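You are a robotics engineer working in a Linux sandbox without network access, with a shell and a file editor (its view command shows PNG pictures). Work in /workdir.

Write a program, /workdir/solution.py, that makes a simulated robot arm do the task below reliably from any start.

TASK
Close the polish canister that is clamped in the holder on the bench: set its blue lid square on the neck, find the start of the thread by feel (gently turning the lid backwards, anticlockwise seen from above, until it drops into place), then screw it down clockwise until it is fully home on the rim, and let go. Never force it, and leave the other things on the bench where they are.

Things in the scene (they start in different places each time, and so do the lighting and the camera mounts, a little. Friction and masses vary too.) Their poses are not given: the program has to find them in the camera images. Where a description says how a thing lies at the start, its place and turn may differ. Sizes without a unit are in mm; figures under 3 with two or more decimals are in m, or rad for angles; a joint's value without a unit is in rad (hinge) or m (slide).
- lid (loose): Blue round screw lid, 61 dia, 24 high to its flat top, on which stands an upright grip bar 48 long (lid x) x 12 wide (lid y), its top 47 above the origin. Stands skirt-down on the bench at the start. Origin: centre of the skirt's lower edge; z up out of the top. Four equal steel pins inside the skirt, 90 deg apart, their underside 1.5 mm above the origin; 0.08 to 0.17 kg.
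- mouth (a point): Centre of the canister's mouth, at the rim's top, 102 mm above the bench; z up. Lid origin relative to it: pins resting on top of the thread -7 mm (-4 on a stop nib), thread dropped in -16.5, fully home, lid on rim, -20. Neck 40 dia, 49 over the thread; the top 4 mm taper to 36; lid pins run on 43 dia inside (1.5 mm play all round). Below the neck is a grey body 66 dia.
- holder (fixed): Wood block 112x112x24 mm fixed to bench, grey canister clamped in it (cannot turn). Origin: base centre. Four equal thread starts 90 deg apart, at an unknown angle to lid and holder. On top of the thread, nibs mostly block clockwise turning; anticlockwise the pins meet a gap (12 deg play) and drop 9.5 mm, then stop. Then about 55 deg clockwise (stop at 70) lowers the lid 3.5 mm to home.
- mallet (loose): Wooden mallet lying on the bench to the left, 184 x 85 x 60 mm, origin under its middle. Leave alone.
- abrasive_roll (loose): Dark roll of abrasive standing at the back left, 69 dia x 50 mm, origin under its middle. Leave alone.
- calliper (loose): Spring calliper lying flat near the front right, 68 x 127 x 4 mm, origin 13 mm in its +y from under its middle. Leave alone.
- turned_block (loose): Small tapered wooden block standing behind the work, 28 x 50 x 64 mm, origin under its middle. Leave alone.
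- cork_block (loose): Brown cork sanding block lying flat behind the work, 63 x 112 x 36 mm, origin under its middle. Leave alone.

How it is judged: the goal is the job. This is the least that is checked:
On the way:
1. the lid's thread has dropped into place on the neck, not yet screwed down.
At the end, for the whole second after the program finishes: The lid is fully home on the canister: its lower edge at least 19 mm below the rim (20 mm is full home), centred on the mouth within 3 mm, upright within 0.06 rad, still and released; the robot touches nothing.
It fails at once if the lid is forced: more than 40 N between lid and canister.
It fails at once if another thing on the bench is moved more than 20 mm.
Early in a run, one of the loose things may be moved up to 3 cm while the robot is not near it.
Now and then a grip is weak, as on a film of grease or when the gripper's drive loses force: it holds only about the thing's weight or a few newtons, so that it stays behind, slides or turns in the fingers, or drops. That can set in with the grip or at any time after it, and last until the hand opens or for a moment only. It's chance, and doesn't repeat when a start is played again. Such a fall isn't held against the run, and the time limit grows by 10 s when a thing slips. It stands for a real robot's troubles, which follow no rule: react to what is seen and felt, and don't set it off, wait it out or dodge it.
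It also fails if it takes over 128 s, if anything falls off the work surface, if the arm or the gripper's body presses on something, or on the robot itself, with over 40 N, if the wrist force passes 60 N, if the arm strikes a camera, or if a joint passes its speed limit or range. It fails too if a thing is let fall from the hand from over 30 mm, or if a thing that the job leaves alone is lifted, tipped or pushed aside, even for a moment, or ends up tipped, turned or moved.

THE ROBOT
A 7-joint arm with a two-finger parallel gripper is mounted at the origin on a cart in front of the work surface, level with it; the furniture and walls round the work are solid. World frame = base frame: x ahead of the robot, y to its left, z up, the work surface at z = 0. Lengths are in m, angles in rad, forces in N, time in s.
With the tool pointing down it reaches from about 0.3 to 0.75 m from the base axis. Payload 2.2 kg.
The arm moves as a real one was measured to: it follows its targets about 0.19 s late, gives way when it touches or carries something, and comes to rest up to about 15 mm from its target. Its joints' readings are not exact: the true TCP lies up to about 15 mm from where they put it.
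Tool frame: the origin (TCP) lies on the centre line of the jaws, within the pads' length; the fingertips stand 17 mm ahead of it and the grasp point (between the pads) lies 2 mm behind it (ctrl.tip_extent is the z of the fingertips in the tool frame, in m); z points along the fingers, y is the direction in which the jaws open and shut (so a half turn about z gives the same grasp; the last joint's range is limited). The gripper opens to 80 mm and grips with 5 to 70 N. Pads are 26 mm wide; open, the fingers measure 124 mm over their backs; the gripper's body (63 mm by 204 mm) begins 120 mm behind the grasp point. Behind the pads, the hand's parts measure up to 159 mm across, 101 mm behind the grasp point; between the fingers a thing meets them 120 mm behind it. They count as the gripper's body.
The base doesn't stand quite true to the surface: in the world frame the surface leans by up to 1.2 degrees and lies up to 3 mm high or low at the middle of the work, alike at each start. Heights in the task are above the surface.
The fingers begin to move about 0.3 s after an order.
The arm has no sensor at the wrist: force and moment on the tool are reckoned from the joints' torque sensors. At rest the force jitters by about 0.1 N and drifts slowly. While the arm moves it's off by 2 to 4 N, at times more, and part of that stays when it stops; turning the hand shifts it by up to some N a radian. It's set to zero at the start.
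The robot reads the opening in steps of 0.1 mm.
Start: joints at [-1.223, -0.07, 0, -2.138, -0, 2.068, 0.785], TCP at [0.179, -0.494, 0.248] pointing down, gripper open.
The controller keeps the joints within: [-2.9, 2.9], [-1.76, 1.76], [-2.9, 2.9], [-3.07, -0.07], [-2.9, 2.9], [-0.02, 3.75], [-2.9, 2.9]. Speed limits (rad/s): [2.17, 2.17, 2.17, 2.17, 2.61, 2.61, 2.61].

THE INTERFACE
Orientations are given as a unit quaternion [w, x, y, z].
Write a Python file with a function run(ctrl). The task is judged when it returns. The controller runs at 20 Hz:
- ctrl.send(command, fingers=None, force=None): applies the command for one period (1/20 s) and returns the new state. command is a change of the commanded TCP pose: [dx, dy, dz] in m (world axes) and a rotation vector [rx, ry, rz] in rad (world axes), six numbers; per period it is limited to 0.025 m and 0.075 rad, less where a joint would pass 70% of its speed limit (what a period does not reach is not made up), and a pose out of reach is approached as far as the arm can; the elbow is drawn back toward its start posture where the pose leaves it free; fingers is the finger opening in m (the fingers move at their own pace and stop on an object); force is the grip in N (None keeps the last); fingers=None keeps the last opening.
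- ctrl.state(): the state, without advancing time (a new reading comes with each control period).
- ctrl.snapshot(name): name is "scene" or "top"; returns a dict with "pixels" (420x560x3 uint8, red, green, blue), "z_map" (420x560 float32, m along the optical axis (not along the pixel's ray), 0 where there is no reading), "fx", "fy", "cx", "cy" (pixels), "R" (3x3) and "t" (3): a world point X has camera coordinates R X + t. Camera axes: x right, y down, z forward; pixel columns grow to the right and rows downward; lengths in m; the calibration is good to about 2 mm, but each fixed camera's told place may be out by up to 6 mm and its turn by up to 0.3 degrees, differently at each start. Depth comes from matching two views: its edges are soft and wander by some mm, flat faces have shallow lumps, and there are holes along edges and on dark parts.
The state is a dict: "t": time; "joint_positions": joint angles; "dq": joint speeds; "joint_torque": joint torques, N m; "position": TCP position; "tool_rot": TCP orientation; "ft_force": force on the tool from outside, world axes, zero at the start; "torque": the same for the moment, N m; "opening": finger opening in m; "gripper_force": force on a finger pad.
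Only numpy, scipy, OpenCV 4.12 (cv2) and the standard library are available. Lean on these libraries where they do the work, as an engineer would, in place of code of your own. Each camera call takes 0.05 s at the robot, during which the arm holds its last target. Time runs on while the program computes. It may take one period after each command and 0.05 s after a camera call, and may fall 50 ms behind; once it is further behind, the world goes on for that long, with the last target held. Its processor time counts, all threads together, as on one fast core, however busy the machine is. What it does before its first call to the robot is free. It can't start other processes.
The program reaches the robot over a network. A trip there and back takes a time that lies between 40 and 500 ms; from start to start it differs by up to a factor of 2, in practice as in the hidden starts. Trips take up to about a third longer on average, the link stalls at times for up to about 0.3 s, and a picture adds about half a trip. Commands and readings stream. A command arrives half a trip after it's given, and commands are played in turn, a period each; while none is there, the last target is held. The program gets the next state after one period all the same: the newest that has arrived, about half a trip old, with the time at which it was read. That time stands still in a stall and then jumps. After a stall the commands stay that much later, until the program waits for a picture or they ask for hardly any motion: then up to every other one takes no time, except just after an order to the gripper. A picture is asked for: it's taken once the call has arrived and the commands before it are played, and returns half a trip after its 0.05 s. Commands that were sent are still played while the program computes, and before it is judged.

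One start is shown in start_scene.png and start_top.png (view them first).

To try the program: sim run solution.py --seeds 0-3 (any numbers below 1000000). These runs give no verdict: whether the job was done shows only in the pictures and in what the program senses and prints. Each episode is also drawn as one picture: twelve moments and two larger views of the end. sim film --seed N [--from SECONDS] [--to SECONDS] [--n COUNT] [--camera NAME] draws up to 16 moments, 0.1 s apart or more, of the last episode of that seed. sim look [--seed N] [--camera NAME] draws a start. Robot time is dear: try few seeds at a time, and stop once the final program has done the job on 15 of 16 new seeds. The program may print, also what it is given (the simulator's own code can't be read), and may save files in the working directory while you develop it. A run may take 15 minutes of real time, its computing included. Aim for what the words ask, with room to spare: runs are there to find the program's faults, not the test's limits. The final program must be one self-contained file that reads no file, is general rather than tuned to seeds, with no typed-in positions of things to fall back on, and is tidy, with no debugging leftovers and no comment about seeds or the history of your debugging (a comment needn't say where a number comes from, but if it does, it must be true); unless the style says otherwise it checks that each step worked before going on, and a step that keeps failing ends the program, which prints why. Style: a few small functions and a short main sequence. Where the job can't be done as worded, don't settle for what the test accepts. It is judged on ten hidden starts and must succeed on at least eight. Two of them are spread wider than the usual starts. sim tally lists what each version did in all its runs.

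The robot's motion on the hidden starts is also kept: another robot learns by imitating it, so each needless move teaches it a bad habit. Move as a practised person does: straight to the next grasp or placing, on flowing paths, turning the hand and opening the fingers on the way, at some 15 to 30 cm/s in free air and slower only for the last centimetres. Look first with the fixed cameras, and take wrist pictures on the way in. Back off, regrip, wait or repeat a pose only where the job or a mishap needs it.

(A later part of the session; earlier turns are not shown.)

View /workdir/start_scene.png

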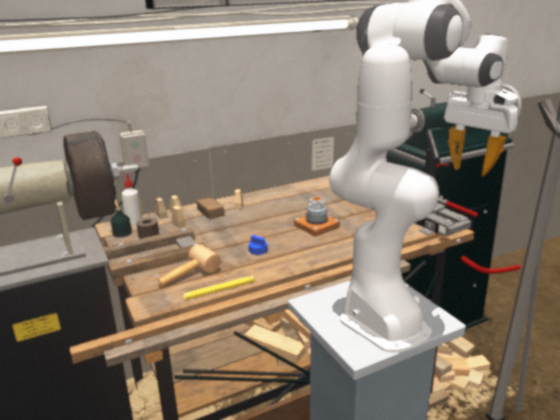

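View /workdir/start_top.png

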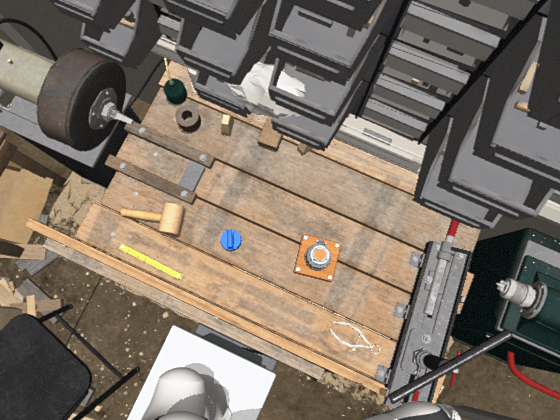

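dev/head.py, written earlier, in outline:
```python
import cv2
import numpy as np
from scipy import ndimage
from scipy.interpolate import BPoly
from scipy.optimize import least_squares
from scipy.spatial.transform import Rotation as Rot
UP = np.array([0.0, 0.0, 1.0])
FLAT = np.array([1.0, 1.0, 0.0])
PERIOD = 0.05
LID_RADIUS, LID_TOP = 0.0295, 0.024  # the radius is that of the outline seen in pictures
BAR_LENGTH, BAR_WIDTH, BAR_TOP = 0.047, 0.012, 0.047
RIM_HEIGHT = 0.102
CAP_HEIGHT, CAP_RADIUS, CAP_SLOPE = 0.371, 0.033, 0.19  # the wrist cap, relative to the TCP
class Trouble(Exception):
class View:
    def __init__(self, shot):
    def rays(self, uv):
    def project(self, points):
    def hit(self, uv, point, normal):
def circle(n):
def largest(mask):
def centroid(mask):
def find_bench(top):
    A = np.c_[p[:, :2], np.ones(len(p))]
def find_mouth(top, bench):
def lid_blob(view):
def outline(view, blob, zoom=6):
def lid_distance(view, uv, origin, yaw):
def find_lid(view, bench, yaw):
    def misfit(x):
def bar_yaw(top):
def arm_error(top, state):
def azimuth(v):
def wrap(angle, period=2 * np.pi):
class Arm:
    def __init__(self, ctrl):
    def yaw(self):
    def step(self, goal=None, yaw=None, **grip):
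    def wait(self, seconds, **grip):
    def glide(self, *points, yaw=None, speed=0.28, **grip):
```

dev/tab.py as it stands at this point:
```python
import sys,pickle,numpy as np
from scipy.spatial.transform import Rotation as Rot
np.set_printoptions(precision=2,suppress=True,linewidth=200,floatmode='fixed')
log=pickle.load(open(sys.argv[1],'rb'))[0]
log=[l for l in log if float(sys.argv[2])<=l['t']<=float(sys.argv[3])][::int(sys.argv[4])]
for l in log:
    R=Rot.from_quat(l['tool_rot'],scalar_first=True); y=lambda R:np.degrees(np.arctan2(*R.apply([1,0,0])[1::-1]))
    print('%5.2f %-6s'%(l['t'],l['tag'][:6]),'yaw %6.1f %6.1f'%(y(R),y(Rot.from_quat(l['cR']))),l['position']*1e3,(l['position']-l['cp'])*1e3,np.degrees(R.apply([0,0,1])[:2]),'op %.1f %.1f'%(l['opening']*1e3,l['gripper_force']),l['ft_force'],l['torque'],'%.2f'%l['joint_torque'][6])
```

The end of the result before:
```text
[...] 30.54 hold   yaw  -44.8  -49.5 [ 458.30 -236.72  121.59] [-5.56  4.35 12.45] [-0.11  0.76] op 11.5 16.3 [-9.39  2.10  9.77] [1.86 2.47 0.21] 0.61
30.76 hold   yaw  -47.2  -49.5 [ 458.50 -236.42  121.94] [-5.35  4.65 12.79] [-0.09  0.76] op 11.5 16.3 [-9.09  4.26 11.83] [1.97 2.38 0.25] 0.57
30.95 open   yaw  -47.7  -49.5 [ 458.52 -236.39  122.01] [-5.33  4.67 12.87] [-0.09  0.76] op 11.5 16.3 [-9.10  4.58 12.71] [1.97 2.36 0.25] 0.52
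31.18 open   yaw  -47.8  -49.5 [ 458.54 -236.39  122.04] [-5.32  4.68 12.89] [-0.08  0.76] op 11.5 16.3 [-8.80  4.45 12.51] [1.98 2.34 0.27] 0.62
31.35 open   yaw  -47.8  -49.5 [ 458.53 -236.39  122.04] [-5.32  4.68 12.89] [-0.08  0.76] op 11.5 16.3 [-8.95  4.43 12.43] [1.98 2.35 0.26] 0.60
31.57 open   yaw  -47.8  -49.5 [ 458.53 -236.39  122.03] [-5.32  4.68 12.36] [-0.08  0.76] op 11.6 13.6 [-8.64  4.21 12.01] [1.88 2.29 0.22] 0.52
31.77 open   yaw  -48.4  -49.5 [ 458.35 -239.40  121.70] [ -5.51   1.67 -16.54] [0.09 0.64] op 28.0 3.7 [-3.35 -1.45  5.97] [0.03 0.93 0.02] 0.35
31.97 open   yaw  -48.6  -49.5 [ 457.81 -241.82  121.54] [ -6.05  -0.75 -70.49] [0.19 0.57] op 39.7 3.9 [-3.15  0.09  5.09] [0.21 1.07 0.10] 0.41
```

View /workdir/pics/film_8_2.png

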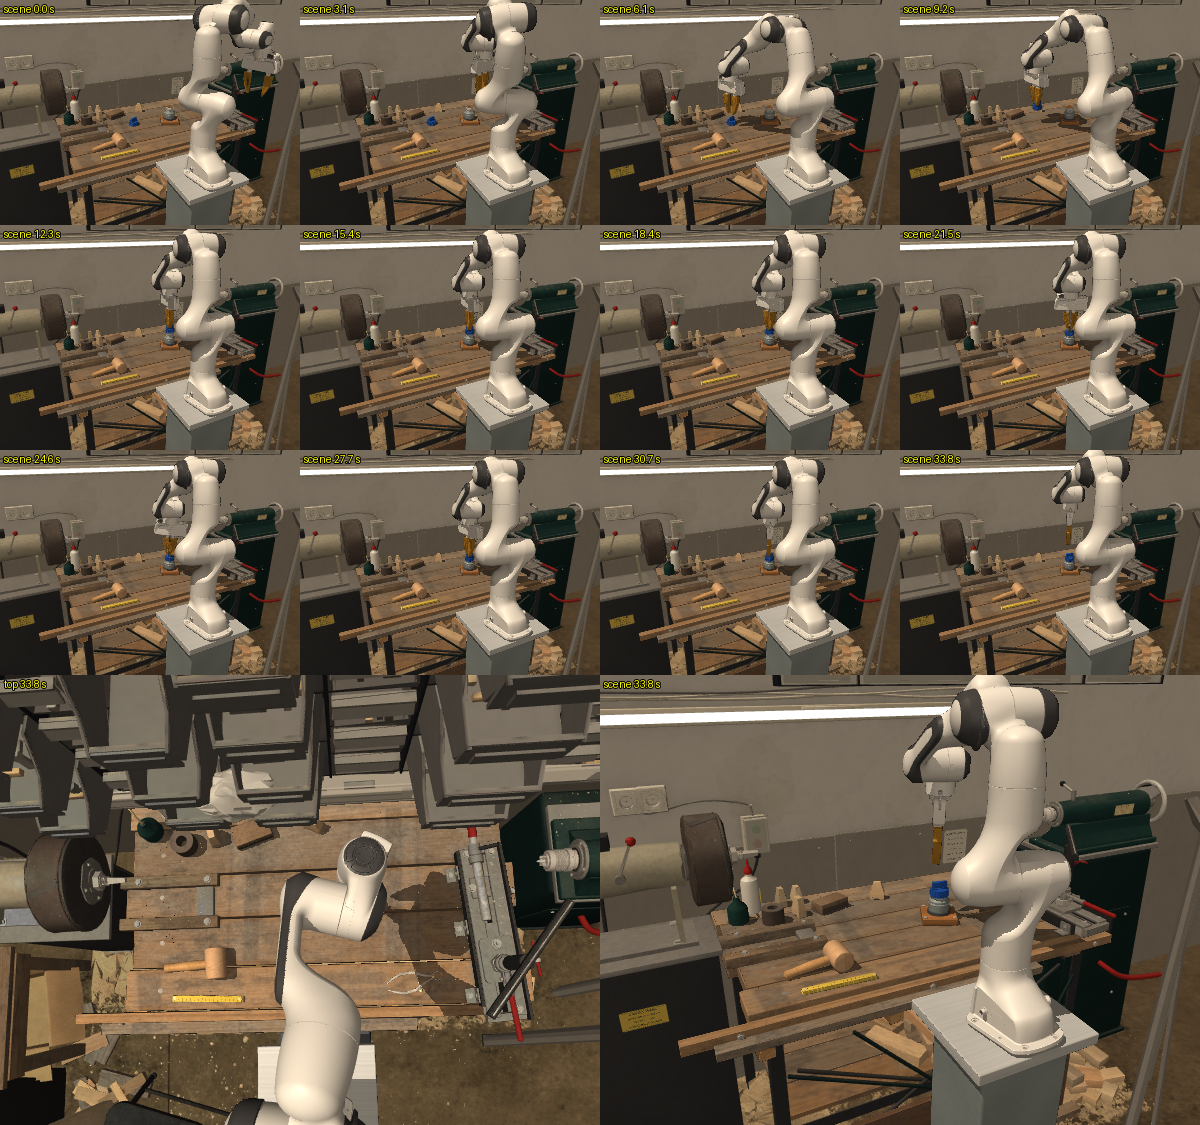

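```bash
cd /workdir; cat > dev/t2.py <<'E'
import sys,pickle; sys.path.insert(0,'dev')
from head import *
np.set_printoptions(precision=1,suppress=True,linewidth=200)
ims=[]
for f in sys.argv[1:]:
    log,pics=pickle.load(open(f,'rb'))
    L=[l for l in log if l['tag'] in('back','screw')]
    R=Rot.from_quat([l['tool_rot'] for l in L],scalar_first=True); P=np.array([l['position'] for l in L])+R.apply([0,0,.03])
    for tag in('back','screw'):
      m=np.array([l['tag']==tag for l in L])
      A=np.concatenate([np.c_[np.eye(2),-r[:2,:2]] for r in R[m].as_matrix()]); x=np.linalg.lstsq(A,P[m,:2].ravel(),rcond=None)[0]; print(tag,'centre, e',x*1e3,(A@x-P[m,:2].ravel()).std()*1e3)
    top=View(pics[0][2]); b=find_bench(top); mouth=find_mouth(top,b)
    for tag,n,s,st in pics:
        if n=='top' and tag!='run': ims.append(cv2.resize(s['pixels'][60:260,180:400,::-1],None,fx=2,fy=2))
        if n=='scene' and tag in('place','relax','open') and '2677' in f:
            v=View(s); hy=azimuth(Rot.from_quat(st['tool_rot'],scalar_first=True).apply([1,0,0]))
            o,y,q=find_lid(v,(b[0]+.082*UP,b[1]),hy); print(tag,o*1e3,np.degrees([y,hy]),q,st['position']*1e3)
cv2.imwrite('dev/a.png',np.hstack(ims))
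E
python3 dev/t2.py dev/L2677.pkl dev/L1200.pkl; python3 dev/plot.py dev/L2677.pkl 0 16 dev/c0.png; python3 dev/tab.py dev/L1200.pkl 4 16 4
```

View /workdir/dev/a.png

View /workdir/dev/c0.png

```text
back centre, e [ 527.8 -137.4   -5.4   -0.4] 0.5382089350758091
screw centre, e [ 528.5 -139.    -7.2   -0.2] 0.20939052052556392
place [ 526.5 -126.2   81.2] [92.9 86.6] 0.6875 [ 527.2 -132.5  135.7]
relax [ 504.7 -112.1   81.1] [159.6 153.4] 0.6869565217391305 [ 522.  -136.5  124.6]
open [ 498.3 -109.8   81.1] [69.6 62.3] 0.9642857142857143 [ 533.3 -130.7  209.5]
back centre, e [ 462.3 -244.9    4.9    2.7] 0.5206880458396769
screw centre, e [ 463.7 -241.5    7.8   -0.4] 0.1831535314741335
 4.03 fly    yaw   18.3   30.0 [456.42 112.72 181.45] [-24.95 -49.85  67.87] [1.09 0.48] op 40.0 0.0 [-2.61 -1.54 -1.30] [-0.14  0.31 -0.06] -0.02
 5.22 down   yaw   28.8   30.0 [476.12 162.51 111.91] [-5.56 -0.02 -1.30] [0.08 1.14] op 40.0 0.0 [-4.18 -0.02 -2.26] [-0.13  0.38  0.05] -0.37
 5.42 down   yaw   28.8   29.5 [476.13 162.48 111.92] [-11.65   0.86   6.63] [0.08 1.14] op 40.0 0.0 [-4.17  0.06 -2.21] [-0.13  0.38  0.05] -0.37
 5.63 down   yaw   28.8   28.4 [476.18 162.25 111.85] [-22.24   2.18  26.30] [0.08 1.12] op 40.0 0.0 [-3.53 -0.13 -2.47] [-0.13  0.36  0.04] -0.41
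 5.82 down   yaw   28.8   27.3 [477.28 160.84 111.10] [-27.10   1.64  48.26] [0.16 1.00] op 40.0 0.0 [-1.77  0.01 -0.52] [-0.10  0.21  0.01] -0.07
 6.00 down   yaw   28.9   26.6 [483.68 158.27 103.27] [-21.75  -0.77  54.37] [0.44 0.97] op 40.0 0.0 [-2.92  0.59 -0.60] [-0.06  0.27  0.06] 0.50
 6.21 down   yaw   28.2   26.5 [492.49 155.23  81.51] [-12.95  -3.81  34.53] [0.37 1.07] op 40.0 0.0 [-2.06 -2.70 -0.18] [-0.26  0.17 -0.07] 0.34
 6.40 down   yaw   27.3   26.5 [496.24 155.05  58.86] [-9.20 -3.99 13.48] [0.05 1.19] op 40.0 0.0 [-2.58 -0.82 -1.01] [-0.17  0.21 -0.01] 0.37
 6.59 down   yaw   26.9   26.5 [497.27 156.28  47.05] [-8.17 -2.76  3.27] [-0.22  1.27] op 40.0 0.0 [-1.86 -0.04  1.04] [-0.08  0.09  0.02] 0.45
 6.81 down   yaw   27.0   26.5 [498.94 156.52  46.11] [-6.50 -2.52  3.93] [-0.06  1.10] op 40.0 0.0 [-3.26 -0.11  0.90] [-0.10  0.21  0.03] 0.48
 7.03 down   yaw   27.0   26.5 [499.57 155.95  45.68] [-5.87 -3.09  5.11] [0.07 0.88] op 40.0 0.0 [-3.99 -0.77  0.48] [-0.12  0.27  0.01] 0.37
 7.22 grip   yaw   27.1   26.5 [499.84 155.62  44.66] [-5.60 -3.42  5.28] [0.15 0.71] op 40.0 0.9 [-3.06 -0.68  1.85] [-0.07  0.38 -0.02] 0.31
 7.43 grip   yaw   27.2   26.5 [499.87 155.71  44.41] [-5.57 -3.33  5.03] [0.20 0.53] op 40.0 1.7 [-4.74 -1.32  3.20] [-0.14  0.67 -0.04] 0.26
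 7.62 grip   yaw   27.3   26.5 [500.20 155.66  44.31] [-5.23 -3.38  4.93] [0.29 0.40] op 40.0 2.2 [-4.54 -1.56  3.95] [-0.12  0.72 -0.05] 0.29
 7.81 grip   yaw   27.3   26.5 [500.57 155.57  44.30] [-4.86 -3.47  4.92] [0.36 0.25] op 40.0 2.3 [-4.39 -1.09  3.77] [-0.07  0.72 -0.03] 0.21
 8.56 carry  yaw   26.8   26.5 [503.49 152.47  44.47] [-1.95 -6.56  4.88] [0.72 0.04] op 10.0 40.4 [-4.57 -2.74  3.19] [-0.58  0.76 -0.01] 0.00
 8.72 carry  yaw   26.8   25.1 [503.51 152.49  44.47] [ -1.79  -5.45 -10.10] [0.72 0.04] op 10.0 40.4 [-4.61 -2.50  3.14] [-0.55  0.77  0.01] 0.06
 8.93 carry  yaw   26.8   20.6 [503.53 152.50  44.48] [  0.43  12.75 -54.56] [0.72 0.05] op 10.0 40.4 [-4.41 -2.19  2.70] [-0.51  0.73  0.01] -0.00
 9.15 carry  yaw   26.2   15.4 [504.25 153.53  45.22] [  6.16  54.85 -92.10] [0.73 0.32] op 10.0 40.3 [-3.97 -1.76 -4.48] [-0.19  0.43 -0.03] 0.43
 9.36 carry  yaw   23.1   10.2 [507.62 145.32  67.06] [ 15.64  96.84 -95.71] [0.57 0.48] op 10.0 40.3 [-3.00  0.65 -7.07] [0.00 0.46 0.01] 0.35
 9.54 carry  yaw   19.0    4.9 [510.96 118.73 108.13] [ 25.52 124.01 -71.28] [0.83 0.25] op 10.0 40.3 [-0.65  1.06 -2.80] [0.09 0.17 0.02] 0.43
 9.72 carry  yaw   14.2   -0.3 [509.68  75.93 142.99] [ 30.98 136.57 -46.52] [1.04 0.02] op 10.0 40.3 [ 0.79  0.19 -3.74] [0.01 0.12 0.00] 0.21
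 9.88 carry  yaw    9.5   -5.6 [503.47  33.21 161.28] [ 31.59 149.97 -32.56] [ 0.94 -0.09] op 10.0 40.3 [-0.71  0.07 -2.00] [-0.05  0.17  0.01] -0.17
10.10 carry  yaw    3.1  -10.8 [493.71 -23.52 176.38] [ 28.68 149.44 -15.33] [0.78 0.11] op 10.0 40.3 [ 0.17  1.46 -3.91] [0.07 0.17 0.05] -0.30
10.32 carry  yaw   -3.1  -15.7 [483.45 -84.99 185.22] [ 24.61 138.91   6.17] [0.88 0.46] op 10.0 40.3 [-1.76  1.45 -3.88] [0.09 0.28 0.04] -0.39
10.57 carry  yaw   -9.3  -17.9 [ 468.45 -149.54  186.81] [11.45 89.46 24.61] [1.17 0.65] op 10.0 40.3 [-2.12  0.60 -4.25] [-0.01  0.35  0.01] -0.29
10.77 carry  yaw  -13.9  -18.0 [ 456.77 -196.50  185.14] [-0.22 42.57 24.09] [1.14 0.57] op 10.0 40.3 [-1.34  0.09 -2.64] [-0.02  0.22 -0.02] -0.43
11.89 place  yaw  -18.0  -18.0 [ 449.87 -238.76  156.98] [-7.41  0.38 -3.69] [-0.32  0.28] op 10.0 40.3 [-3.24 -0.31 -5.68] [ 0.04  0.38 -0.08] -0.15
12.07 place  yaw  -18.0  -18.0 [ 449.90 -238.71  156.98] [-10.67   1.14   0.57] [-0.32  0.28] op 10.0 40.3 [-3.16 -0.32 -5.57] [ 0.04  0.38 -0.08] -0.18
12.30 place  yaw  -18.0  -18.0 [ 449.96 -238.60  156.98] [-13.12   1.80   3.81] [-0.32  0.28] op 10.0 40.3 [-3.12 -0.41 -5.58] [ 0.03  0.37 -0.07] -0.20
12.47 place  yaw  -18.0  -18.0 [ 450.62 -238.20  156.34] [-12.51   2.20   4.74] [-0.28  0.32] op 10.0 40.3 [-3.89 -0.86 -5.08] [ 0.01  0.42 -0.11] -0.28
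12.70 place  yaw  -18.0  -18.0 [ 453.39 -238.44  152.11] [-9.74  1.96  2.50] [-0.28  0.32] op 10.0 40.3 [-3.36 -1.16 -3.77] [-0.05  0.32 -0.11] -0.28
12.90 place  yaw  -18.0  -18.0 [ 454.64 -238.94  149.51] [-8.80  1.70  1.90] [-0.37  0.32] op 10.0 40.3 [-3.72  0.40 -2.80] [ 0.02  0.31 -0.07] -0.24
13.07 place  yaw  -18.0  -18.0 [ 454.93 -239.20  148.37] [-8.70  1.61  2.76] [-0.37  0.31] op 10.0 40.3 [-3.00  0.48 -3.38] [ 0.03  0.28 -0.05] -0.16
13.23 place  yaw  -18.1  -18.0 [ 455.22 -239.42  147.16] [-8.57  1.52  3.55] [-0.36  0.30] op 10.0 40.3 [-2.64 -0.33 -2.81] [-0.02  0.24 -0.06] -0.22
13.51 place  yaw  -18.1  -18.0 [ 455.75 -239.78  144.52] [-8.13  1.25  2.91] [-0.37  0.30] op 10.0 40.3 [-1.65  0.57 -2.59] [ 0.03  0.17 -0.01] -0.20
13.72 place  yaw  -18.1  -18.0 [ 456.12 -240.05  142.47] [-7.77  1.02  2.86] [-0.38  0.30] op 10.0 40.3 [-0.93  0.50 -2.90] [ 0.04  0.13 -0.00] -0.13
13.91 place  yaw  -18.1  -18.0 [ 456.47 -240.29  140.66] [-7.39  0.78  3.06] [-0.39  0.29] op 10.0 40.3 [-2.03  0.48 -2.14] [ 0.02  0.18 -0.03] -0.22
14.12 place  yaw  -18.1  -18.0 [ 456.80 -240.51  138.83] [-7.06  0.55  3.22] [-0.40  0.29] op 10.0 40.3 [-2.00  1.35 -2.13] [ 0.07  0.18 -0.00] -0.16
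14.28 place  yaw  -18.1  -18.0 [ 457.08 -240.66  137.43] [-6.78  0.41  3.83] [-0.40  0.29] op 10.0 40.3 [-2.09  1.07 -1.37] [ 0.11  0.25 -0.01] -0.18
14.48 place  yaw  -18.1  -18.0 [ 457.17 -240.70  137.28] [-6.69  0.37  5.67] [-0.38  0.31] op 10.0 40.3 [-2.31  0.98 -0.65] [ 0.14  0.41 -0.00] -0.15
14.68 place  yaw  -18.1  -18.0 [ 457.23 -240.75  137.15] [-6.62  0.32  7.55] [-0.36  0.32] op 9.9 40.4 [-3.37  1.34  0.15] [ 0.20  0.59 -0.01] -0.22
14.88 place  yaw  -18.1  -18.0 [ 457.30 -240.81  136.99] [-6.56  0.26  9.39] [-0.35  0.33] op 9.9 40.5 [-3.82  1.34  1.36] [ 0.25  0.73 -0.01] -0.22
14.93 place  yaw  -18.1  -18.0 [ 457.32 -240.82  136.95] [-6.53  0.25 11.34] [-0.34  0.33] op 9.9 40.5 [-3.99  1.30  1.67] [ 0.27  0.78 -0.01] -0.29
15.27 place  yaw  -18.2  -18.0 [ 457.48 -240.93  136.67] [-6.37  0.13 13.07] [-0.31  0.35] op 9.9 40.6 [-4.56  1.21  3.73] [ 0.33  0.97 -0.02] -0.22
15.47 place  yaw  -18.2  -18.0 [ 457.51 -240.95  136.61] [-6.34  0.12 15.00] [-0.30  0.35] op 9.9 40.6 [-4.46  1.05  3.69] [ 0.32  1.00 -0.03] -0.27
15.70 place  yaw  -18.2  -18.0 [ 457.72 -241.03  136.36] [-6.14  0.03 16.25] [-0.27  0.35] op 9.9 40.9 [-4.17  1.31  5.38] [0.39 1.10 0.00] -0.23
15.92 place  yaw  -18.2  -18.0 [ 457.88 -241.11  136.14] [-5.97 -0.04 16.03] [-0.24  0.35] op 9.9 41.0 [-4.14  1.11  7.10] [ 0.42  1.20 -0.00] -0.25
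```

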